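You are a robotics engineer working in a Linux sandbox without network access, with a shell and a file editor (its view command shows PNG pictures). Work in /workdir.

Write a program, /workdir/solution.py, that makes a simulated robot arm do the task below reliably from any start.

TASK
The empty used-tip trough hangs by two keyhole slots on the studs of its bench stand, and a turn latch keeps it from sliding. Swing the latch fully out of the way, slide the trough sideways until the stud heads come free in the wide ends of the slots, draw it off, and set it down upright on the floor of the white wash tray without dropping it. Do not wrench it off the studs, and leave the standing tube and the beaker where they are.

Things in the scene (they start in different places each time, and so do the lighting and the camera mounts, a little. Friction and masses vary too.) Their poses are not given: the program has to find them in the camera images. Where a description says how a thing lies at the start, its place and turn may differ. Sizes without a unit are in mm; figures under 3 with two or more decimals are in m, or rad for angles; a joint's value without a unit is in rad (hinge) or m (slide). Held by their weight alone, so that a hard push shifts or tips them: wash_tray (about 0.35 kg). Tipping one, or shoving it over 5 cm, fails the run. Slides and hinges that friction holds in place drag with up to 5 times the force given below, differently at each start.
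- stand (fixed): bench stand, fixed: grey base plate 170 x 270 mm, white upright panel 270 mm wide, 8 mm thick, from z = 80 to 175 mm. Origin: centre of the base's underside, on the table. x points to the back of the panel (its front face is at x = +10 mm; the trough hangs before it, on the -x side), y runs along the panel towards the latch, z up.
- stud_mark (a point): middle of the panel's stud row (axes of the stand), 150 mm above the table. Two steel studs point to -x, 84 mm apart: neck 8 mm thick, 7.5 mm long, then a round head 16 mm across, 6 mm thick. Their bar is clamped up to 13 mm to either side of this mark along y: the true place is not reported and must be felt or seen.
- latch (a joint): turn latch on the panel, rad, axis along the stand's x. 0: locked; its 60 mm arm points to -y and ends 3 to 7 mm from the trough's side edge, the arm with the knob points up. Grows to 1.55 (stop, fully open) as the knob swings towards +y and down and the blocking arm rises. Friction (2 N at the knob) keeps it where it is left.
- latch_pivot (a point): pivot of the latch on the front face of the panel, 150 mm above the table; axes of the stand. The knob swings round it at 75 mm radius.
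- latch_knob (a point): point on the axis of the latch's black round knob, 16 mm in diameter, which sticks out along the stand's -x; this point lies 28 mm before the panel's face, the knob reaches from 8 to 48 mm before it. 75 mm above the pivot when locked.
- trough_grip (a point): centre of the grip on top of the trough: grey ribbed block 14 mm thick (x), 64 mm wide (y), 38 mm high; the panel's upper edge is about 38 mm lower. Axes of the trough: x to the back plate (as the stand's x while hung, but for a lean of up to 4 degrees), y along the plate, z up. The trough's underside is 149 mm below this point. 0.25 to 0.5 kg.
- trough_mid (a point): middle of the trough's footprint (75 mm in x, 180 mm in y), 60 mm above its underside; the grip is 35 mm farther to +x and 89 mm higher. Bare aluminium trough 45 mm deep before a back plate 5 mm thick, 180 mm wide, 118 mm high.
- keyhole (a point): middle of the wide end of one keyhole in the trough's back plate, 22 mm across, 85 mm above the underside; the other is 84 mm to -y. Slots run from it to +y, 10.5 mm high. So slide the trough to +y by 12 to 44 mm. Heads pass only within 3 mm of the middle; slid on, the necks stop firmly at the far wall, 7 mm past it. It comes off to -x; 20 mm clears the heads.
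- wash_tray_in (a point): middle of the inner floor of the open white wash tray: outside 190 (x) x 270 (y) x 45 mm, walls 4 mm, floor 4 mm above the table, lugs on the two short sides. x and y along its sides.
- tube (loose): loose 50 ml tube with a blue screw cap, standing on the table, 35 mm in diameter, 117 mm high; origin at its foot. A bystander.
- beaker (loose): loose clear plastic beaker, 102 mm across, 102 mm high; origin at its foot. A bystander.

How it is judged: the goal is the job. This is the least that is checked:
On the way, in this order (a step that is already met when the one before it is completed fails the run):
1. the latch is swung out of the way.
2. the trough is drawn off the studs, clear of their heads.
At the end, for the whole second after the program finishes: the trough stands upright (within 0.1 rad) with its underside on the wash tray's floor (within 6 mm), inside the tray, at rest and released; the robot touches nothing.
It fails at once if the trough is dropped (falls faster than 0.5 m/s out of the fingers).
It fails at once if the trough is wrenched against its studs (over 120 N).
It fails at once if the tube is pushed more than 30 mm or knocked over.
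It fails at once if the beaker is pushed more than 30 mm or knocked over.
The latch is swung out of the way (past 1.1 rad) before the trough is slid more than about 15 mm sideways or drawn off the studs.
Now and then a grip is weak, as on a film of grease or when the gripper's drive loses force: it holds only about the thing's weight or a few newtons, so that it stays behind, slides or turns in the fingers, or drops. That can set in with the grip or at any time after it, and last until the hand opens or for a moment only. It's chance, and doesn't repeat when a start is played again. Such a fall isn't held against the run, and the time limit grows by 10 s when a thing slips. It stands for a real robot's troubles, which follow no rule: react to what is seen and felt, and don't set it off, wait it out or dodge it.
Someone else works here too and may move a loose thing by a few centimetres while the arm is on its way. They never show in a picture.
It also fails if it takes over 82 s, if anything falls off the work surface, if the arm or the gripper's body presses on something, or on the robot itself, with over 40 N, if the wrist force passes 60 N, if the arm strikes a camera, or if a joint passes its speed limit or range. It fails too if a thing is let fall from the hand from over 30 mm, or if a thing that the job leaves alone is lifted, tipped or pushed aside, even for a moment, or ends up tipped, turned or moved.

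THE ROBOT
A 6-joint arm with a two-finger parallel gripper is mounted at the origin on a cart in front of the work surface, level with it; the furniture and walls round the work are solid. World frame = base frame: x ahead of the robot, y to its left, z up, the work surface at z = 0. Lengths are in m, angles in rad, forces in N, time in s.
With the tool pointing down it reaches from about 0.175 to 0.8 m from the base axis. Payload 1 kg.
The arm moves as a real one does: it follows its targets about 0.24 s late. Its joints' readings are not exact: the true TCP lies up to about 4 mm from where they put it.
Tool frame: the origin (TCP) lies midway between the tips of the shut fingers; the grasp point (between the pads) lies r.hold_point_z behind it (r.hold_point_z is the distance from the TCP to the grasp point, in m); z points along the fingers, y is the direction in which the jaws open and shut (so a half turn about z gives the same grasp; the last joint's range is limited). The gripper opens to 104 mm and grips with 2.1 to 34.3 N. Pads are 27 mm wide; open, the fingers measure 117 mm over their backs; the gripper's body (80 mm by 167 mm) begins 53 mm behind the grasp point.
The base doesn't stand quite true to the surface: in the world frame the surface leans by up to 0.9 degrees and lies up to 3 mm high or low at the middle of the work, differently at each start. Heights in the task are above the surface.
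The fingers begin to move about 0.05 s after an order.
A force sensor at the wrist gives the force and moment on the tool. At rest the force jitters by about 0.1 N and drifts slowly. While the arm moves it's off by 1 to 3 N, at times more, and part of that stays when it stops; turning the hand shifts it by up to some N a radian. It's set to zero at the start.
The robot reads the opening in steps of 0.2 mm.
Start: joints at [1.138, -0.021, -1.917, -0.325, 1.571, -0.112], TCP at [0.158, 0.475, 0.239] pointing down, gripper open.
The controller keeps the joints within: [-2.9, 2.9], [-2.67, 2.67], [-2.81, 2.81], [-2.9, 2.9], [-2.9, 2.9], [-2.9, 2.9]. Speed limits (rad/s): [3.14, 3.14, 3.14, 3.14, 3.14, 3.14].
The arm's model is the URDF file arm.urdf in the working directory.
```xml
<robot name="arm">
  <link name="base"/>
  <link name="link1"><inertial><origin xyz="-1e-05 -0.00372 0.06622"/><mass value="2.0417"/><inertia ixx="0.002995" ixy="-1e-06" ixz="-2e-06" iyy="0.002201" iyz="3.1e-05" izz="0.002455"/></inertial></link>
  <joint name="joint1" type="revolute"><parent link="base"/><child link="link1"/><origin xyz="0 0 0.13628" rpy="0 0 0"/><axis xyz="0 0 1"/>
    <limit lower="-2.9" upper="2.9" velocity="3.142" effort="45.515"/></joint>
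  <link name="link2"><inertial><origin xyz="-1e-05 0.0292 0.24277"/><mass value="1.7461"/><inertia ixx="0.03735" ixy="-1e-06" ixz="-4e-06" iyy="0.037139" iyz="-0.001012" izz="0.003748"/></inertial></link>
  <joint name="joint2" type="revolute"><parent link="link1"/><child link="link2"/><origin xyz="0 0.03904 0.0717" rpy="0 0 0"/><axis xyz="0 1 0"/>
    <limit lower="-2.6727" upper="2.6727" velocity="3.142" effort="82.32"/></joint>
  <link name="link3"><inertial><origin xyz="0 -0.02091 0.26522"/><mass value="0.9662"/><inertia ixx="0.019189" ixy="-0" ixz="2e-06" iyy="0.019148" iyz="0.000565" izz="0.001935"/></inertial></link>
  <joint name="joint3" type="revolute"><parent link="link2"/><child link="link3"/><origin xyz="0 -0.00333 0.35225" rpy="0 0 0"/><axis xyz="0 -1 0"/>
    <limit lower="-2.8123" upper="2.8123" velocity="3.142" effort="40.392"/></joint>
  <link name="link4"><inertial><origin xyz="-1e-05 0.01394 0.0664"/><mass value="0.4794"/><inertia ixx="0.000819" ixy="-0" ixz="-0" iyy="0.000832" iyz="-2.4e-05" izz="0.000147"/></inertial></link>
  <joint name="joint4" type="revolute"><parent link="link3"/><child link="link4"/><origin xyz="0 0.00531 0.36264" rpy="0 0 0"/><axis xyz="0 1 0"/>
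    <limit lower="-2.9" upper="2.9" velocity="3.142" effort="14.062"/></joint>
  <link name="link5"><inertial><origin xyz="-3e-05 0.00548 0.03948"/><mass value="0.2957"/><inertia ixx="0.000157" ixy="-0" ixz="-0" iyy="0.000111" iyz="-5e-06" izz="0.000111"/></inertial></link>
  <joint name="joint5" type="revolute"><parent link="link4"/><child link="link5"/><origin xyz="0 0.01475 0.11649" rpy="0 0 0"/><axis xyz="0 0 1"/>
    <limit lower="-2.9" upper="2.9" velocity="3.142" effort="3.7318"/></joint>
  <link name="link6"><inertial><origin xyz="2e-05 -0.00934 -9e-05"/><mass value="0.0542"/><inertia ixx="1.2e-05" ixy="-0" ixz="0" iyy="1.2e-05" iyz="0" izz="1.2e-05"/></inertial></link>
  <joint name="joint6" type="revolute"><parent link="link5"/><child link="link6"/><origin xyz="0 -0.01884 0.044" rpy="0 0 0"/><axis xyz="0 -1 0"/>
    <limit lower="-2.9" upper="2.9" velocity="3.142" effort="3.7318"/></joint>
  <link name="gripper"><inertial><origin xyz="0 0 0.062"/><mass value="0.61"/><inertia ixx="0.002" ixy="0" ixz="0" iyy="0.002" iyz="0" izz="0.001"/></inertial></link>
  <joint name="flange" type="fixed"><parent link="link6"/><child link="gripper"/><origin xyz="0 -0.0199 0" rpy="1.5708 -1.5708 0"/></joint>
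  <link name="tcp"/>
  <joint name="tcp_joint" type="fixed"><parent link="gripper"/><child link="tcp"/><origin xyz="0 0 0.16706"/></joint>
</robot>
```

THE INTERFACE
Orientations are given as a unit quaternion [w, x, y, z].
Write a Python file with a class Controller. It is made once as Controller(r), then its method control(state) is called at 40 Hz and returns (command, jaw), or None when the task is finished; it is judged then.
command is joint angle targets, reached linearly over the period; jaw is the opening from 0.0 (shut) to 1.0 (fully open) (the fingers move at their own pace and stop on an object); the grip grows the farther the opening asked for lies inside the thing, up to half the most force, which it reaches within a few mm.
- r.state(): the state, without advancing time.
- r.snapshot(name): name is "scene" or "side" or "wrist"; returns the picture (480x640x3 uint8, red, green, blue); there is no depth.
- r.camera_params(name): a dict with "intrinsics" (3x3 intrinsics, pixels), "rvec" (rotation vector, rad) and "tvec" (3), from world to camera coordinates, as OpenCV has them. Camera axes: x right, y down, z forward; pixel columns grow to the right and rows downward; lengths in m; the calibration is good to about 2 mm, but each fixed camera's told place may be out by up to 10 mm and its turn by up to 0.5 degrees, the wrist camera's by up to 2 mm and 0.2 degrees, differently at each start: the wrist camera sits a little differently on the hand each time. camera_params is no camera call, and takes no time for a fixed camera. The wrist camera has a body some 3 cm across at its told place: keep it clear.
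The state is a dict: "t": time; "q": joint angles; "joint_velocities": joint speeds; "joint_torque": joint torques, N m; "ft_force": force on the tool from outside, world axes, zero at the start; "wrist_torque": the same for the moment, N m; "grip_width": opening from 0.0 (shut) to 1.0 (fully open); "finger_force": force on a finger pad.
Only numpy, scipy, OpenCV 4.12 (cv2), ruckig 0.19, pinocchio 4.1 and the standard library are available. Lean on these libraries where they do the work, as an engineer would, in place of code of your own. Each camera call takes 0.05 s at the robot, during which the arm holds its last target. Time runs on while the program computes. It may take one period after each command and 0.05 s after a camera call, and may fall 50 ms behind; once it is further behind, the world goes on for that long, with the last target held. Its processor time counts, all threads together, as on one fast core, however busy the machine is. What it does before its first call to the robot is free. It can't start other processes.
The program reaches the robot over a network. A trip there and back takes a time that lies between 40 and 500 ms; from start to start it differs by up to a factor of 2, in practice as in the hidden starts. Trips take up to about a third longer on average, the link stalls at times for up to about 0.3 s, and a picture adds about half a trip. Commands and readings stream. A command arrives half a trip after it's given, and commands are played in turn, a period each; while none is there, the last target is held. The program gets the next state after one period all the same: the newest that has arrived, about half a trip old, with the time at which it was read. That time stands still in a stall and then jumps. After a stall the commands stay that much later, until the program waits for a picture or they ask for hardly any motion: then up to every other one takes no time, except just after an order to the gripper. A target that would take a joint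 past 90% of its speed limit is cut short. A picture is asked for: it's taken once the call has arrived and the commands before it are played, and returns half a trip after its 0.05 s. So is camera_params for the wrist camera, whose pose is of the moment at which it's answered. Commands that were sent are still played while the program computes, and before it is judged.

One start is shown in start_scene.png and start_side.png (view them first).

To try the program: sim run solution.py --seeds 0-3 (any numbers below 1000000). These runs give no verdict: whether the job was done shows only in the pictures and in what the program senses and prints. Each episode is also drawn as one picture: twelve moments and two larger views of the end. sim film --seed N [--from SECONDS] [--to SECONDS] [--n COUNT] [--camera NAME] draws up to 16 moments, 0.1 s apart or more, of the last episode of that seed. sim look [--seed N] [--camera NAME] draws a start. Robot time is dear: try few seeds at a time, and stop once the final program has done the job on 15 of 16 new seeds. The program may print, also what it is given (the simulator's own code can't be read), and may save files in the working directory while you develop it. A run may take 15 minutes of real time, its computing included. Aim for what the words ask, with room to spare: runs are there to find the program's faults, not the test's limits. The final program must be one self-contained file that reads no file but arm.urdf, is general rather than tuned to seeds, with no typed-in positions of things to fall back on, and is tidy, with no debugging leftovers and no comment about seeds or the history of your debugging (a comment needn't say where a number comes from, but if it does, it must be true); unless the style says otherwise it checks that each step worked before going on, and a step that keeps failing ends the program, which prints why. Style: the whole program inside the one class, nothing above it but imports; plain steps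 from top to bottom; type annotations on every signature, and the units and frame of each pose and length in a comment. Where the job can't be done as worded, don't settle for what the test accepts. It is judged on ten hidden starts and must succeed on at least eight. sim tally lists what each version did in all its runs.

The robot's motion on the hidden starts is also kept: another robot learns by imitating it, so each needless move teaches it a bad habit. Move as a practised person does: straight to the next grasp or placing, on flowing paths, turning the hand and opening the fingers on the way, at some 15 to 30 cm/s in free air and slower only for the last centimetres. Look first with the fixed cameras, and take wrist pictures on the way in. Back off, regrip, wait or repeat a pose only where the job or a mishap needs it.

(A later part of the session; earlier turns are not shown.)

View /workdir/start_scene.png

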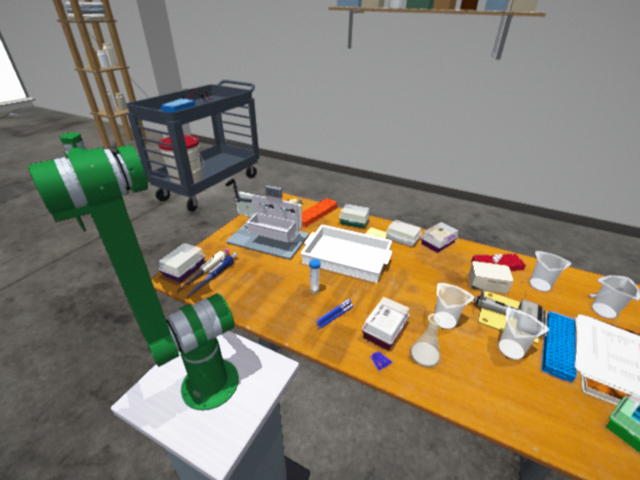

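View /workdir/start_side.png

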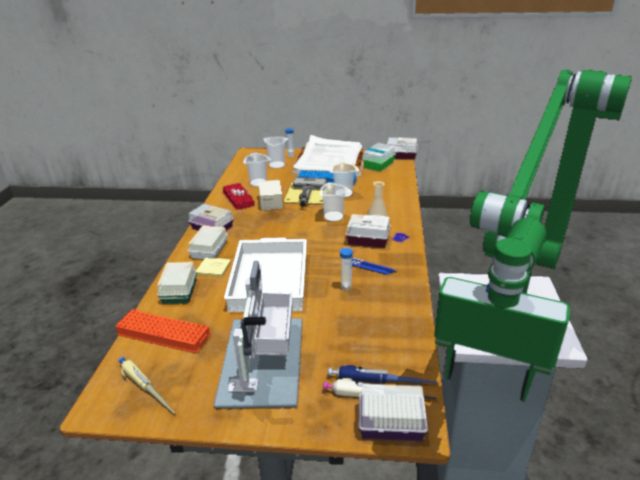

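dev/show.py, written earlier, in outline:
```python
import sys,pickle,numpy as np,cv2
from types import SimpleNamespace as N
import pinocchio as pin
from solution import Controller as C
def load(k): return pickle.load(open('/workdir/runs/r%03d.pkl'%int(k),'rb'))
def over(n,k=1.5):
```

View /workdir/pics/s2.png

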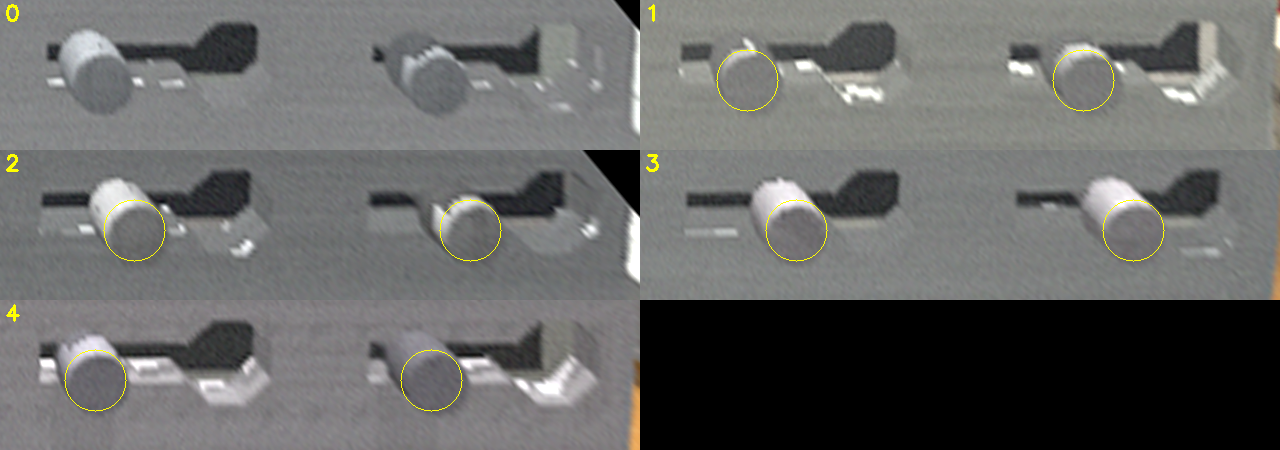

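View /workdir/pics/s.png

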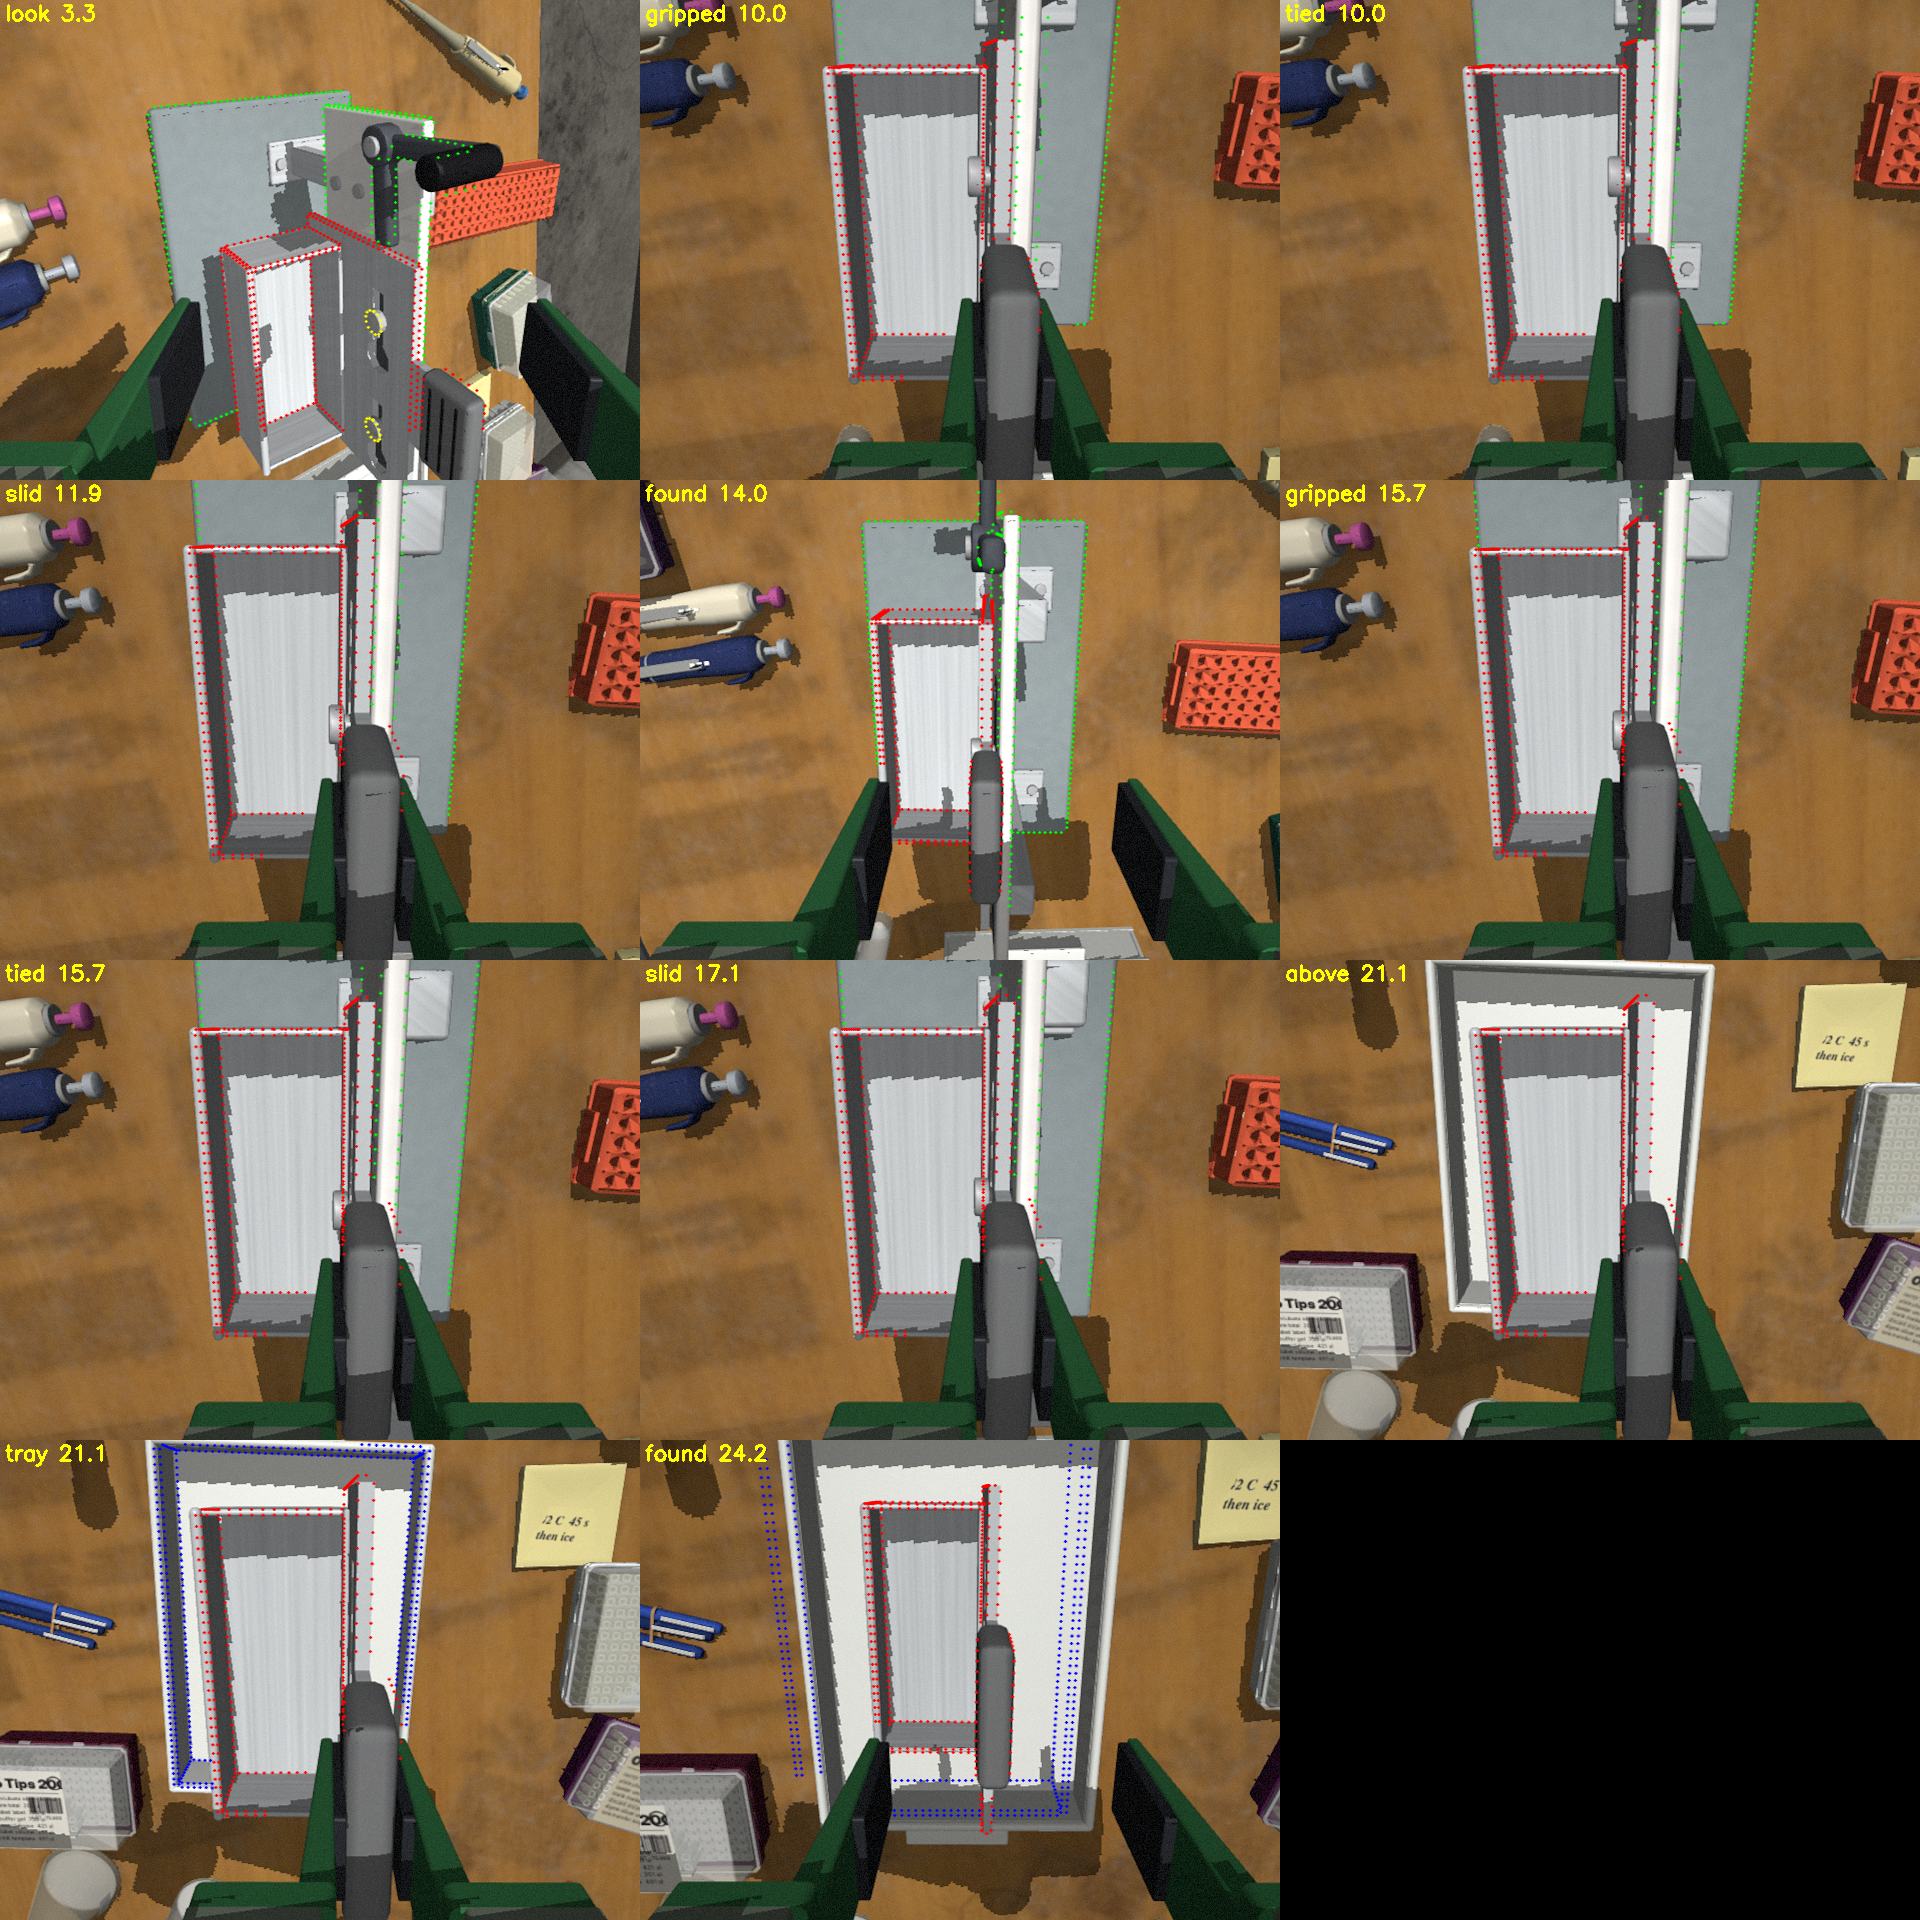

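```bash
cd /workdir; cat > dev/z.py <<'E'
import sys;sys.path.insert(0,'dev')
from show import *
o,l=pickle.load(open('data/survey.pkl','rb'))
log,notes,*_=load(1);n=[n for n in notes if n['name']=='above'][0];f=[n for n in notes if n['name']=='look'][0]
z=lambda im,x,y,w,h,k:cv2.convertScaleAbs(cv2.resize(im[y:y+h,x:x+w,::-1],None,fx=k,fy=k,interpolation=2),alpha=1.3)
cv2.imwrite('pics/s.png',np.vstack([np.hstack([z(n['img'],175,25,220,110,4),z(n['img'],190,300,220,110,4)]),np.hstack([z(o[0]['wrist'],270,220,220,110,4),z(o[0]['wrist'],270,365,220,110,4)]),np.hstack([z(o[2]['wrist'],235,225,220,110,4),z(o[1]['wrist'],210,215,220,110,4)])]))
E
python3 dev/z.py
```

View /workdir/pics/s.png

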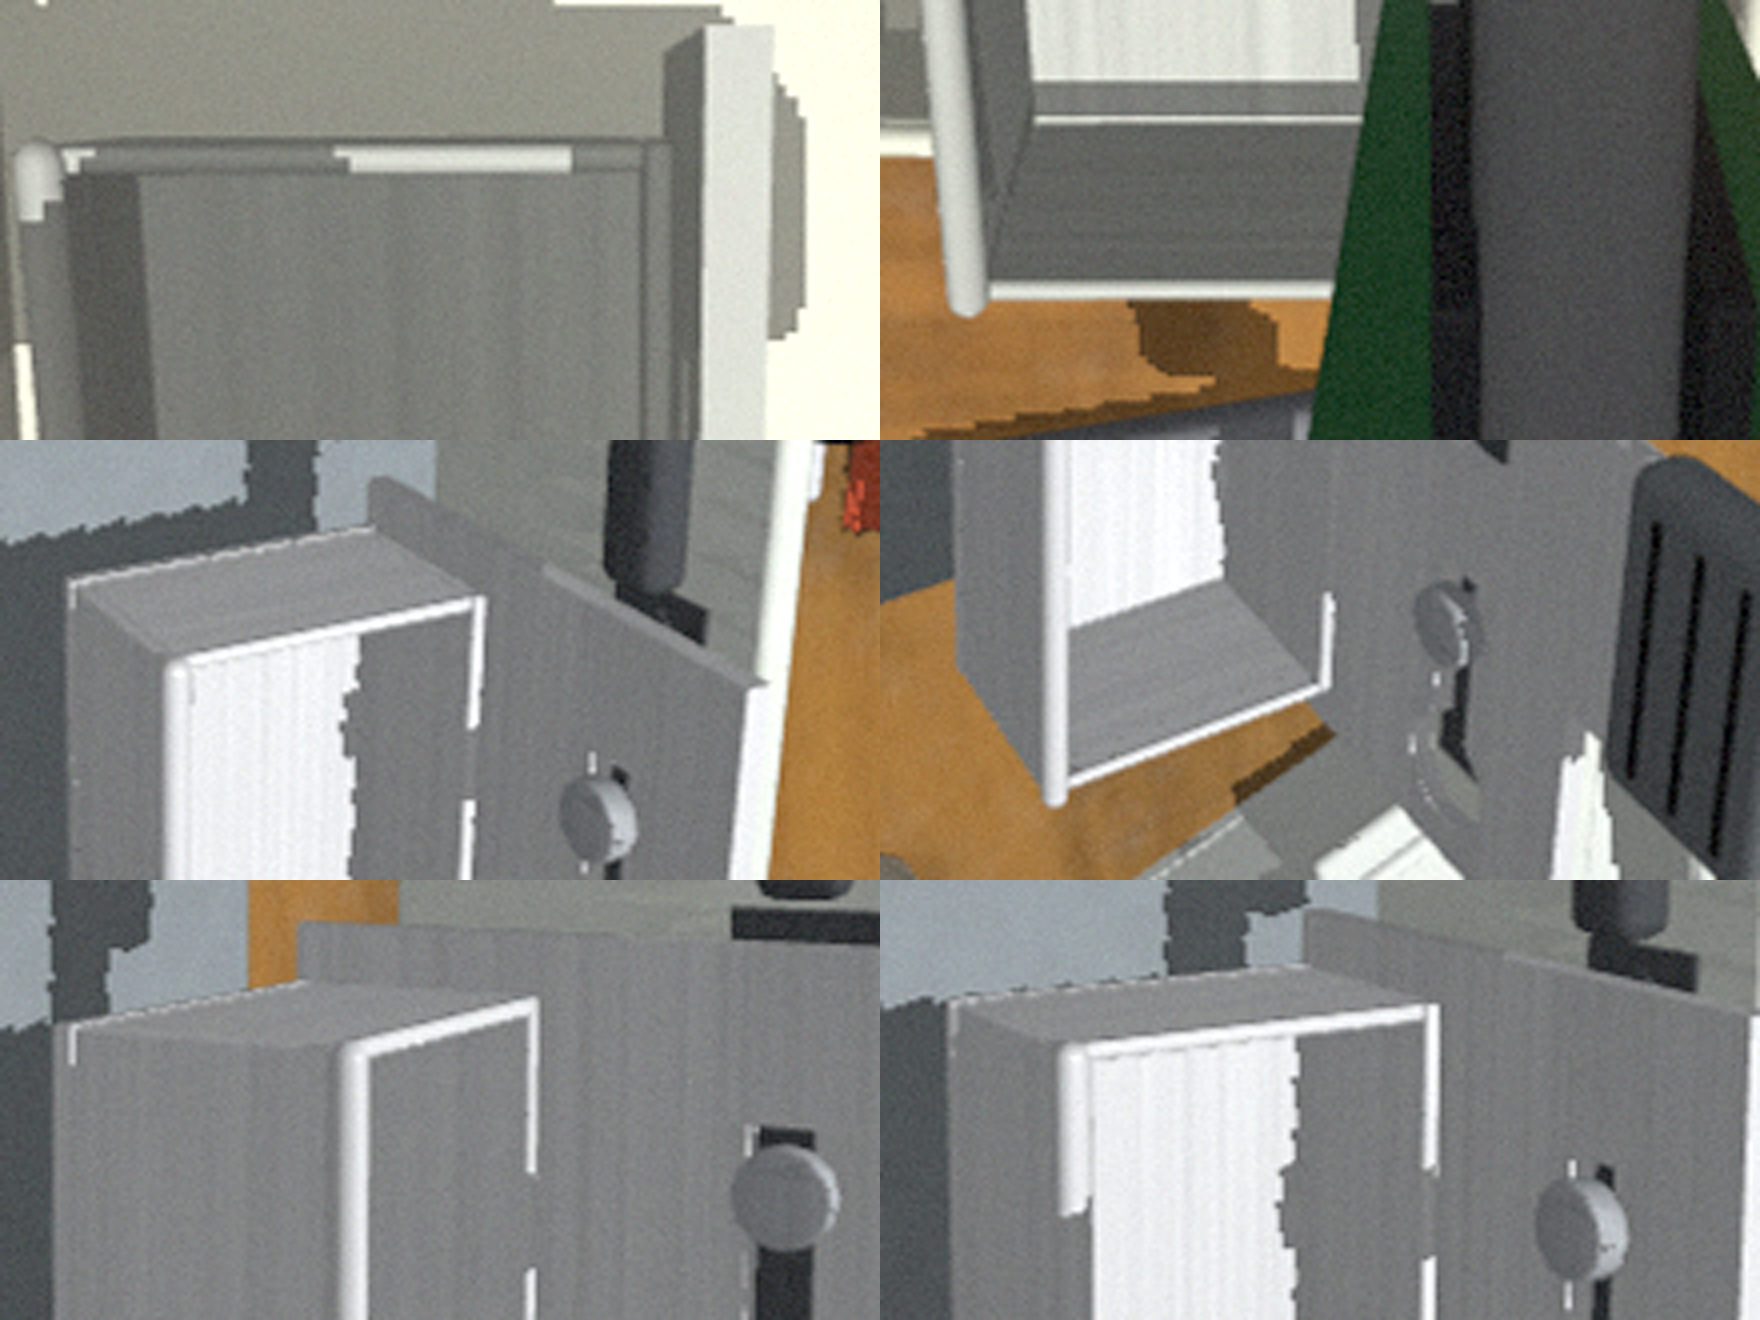

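```bash
cd /workdir; cat >> dev/show.py <<'E'
def mkview(n):
    v=c.make_view(n['img'],np.eye(3),np.eye(4),n['hand']);v.matrix=n['matrix'];v.eye=n['eye'];return v
E
cat > dev/cal.py <<'E'
import sys;sys.path.insert(0,'dev')
from show import *
cv2.setNumThreads(1)
items=[]
for k in range(1,5):
    log,notes,*_=load(k)
    for n in notes:
        if n['name']=='look': items.append((mkview(n),n,(4e-4,3e-3,4e-4,1e-3,.02,2e-3)))
        if n['name'] in('gripped','above'): items.append((mkview(n),n,(2e-3,4e-3,4e-3,.02,.02,.01)))
        if n['name']=='found': items.append((mkview(n),n,(2e-3,4e-3,4e-3,.02,.02,.01)))
p=dict(w=78.,a=3.,top=-40.,f=-72.,rx=-71.,rz=-40.,rr=2.5,fl=-82.,bx=-5.5,gr=4.5)
def build(p):
    w,a,top,f,r=p['w'],p['a'],p['top'],p['f'],p['rr']
    return 1e-3*np.array([[-2.5,2.5,-90,90,-85,33,0],[-7,7,-32,32,45,83,p['gr']],[p['rx']-r,p['rx']+r,-w,w,p['rz']-r,p['rz']+r,r],[f,f+a,-w,w,-85,top-1,0],[f+a,-2.5,-w,a-w,-85,top,0],[f+a,-2.5,w-a,w,-85,top,0],[p['bx'],-2.5,a-w,w-a,-85,top,0],[f+a,-2.5,a-w,w-a,-85,p['fl'],0]])
def sc(p,verb=False):
    B=build(p);t=0
    for v,n,d in items:
        c.latch_angle=n['latch'];oth=c.placed(c.stand_parts(),n['stand']);best=[]
        for dz in ([0] if n['name']=='look' else [0,.004]):
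            T,s=c.refine(v,[(B,np.eye(4))],n['trough']@c.pose((0,0,dz)),d,oth)
            P,G=c.outline(v,[(B,T)],oth,.004);uv,nn=c.project(v.matrix,P,G);g,st=c.nearest_edges(v,uv,nn,2)
            best.append((np.mean(st*np.exp(-(g/.8)**2)),s,T))
        b=max(best,key=lambda x:x[0]);t+=b[0]
        if verb: print(n['name'],'%.2f %.2f'%b[:2],c.vector(np.linalg.inv(n['trough'])@b[2])*1e3,c.vector(np.linalg.inv(n['hand'][0][1])@b[2])[:3]*1e3)
    return t/len(items)
for it in range(3):
    for k in p:
        cs=p[k]+np.array([-2,-1,-.5,0,.5,1,2] if it<2 else [-.5,-.25,0,.25,.5]);cs=cs[cs>1] if k in('a','rr') else cs
        s=[sc({**p,k:x}) for x in cs];p[k]=float(cs[np.argmax(s)])
    print(p,max(s))
sc(p,True)
E
OMP_NUM_THREADS=1 python3 dev/cal.py
```

```text
{'w': 80.0, 'a': 2.5, 'top': -41.0, 'f': -72.0, 'rx': -71.0, 'rz': -39.5, 'rr': 2.5, 'fl': -81.5, 'bx': -5.0, 'gr': 4.0} 0.6248108940081372
{'w': 80.0, 'a': 2.5, 'top': -40.5, 'f': -72.0, 'rx': -71.0, 'rz': -39.0, 'rr': 2.5, 'fl': -81.5, 'bx': -5.0, 'gr': 4.5} 0.6316997667195041
{'w': 80.0, 'a': 2.5, 'top': -40.5, 'f': -72.0, 'rx': -71.0, 'rz': -39.0, 'rr': 2.5, 'fl': -81.25, 'bx': -5.0, 'gr': 4.25} 0.6327275777620829
look 0.56 0.70 [ 0.1 -0.1 -0.   0.1  0.1  0. ] [-99.1  30.5 156.1]
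gripped 0.59 0.74 [-0.7 -0.3 -0.4 11.9  7.6  1.9] [ 0.9 -2.  47.9]
above 0.73 0.87 [-0.5 -0.3 -1.1  3.2  8.9 -3.5] [ 1.1 -1.8 47.5]
found 0.69 0.87 [ 0.1  0.   1.3  1.6 -3.8  1.5] [  0.5   1.3 128.5]
look 0.56 0.72 [-0.1 -0.2 -0.   0.1 -2.6 -0. ] [-118.1   24.4  149.5]
gripped 0.73 0.86 [-0.2 -0.1  0.7  2.7  2.8 -0.8] [-1.4 -0.3 47.1]
found 0.58 0.81 [ 0.1 -0.4 -1.6  8.8  2.6  2.2] [-45.6   0.1 130.2]
gripped 0.70 0.86 [ -0.    0.2   5.7  -2.1 -14.6   0. ] [-0.9  0.9 49.7]
above 0.71 0.88 [ -0.4  -1.4   5.2  30.8 -17.2  -5.3] [-1.9  0.7 50.9]
found 0.77 0.94 [-0.1 -0.2  0.2  5.5  1.5  2.2] [ -1.5   0.2 123. ]
look 0.43 0.62 [-0.  -0.   0.  -0.  -2.1  0.5] [-99.6  29.8 158. ]
gripped 0.57 0.79 [-1.  -0.4  3.7  8.  22.5  0.9] [ 0.7 -1.5 43.8]
found 0.46 0.62 [-0.2 -0.8 -1.1  7.6  0.8 -0.8] [-52.3  -1.4 128.4]
gripped 0.59 0.79 [  0.   -0.1   4.9   4.1 -12.5   0.2] [-2.2  0.3 50.4]
above 0.60 0.78 [ -0.   -0.3   5.6   8.  -13.6   0.8] [-2.1  0.3 50.4]
found 0.66 0.90 [-0.1 -0.2  0.6  4.9  1.4  0.7] [ -0.1  -0.3 122.2]
look 0.58 0.72 [ 0.  -0.1  0.   0.  -2.3  0. ] [-99.5  33.2 158.8]
found 0.63 0.76 [-0.1 -0.7 -1.2  8.8 -0.2 -1.2] [-73.1  -2.3 123.3]
gripped 0.74 0.89 [-0.4 -0.3  0.2 12.2 10.1 -0.2] [-0.1 -0.4 50.4]
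above 0.75 0.90 [-0.5 -0.3 -0.8  2.3 11.  -1. ] [-0.5 -0.4 50.5]
found 0.65 0.85 [-0.1 -0.1 -2.9 -0.2  3.8  0.5] [ -1.2   0.9 128.2]
```

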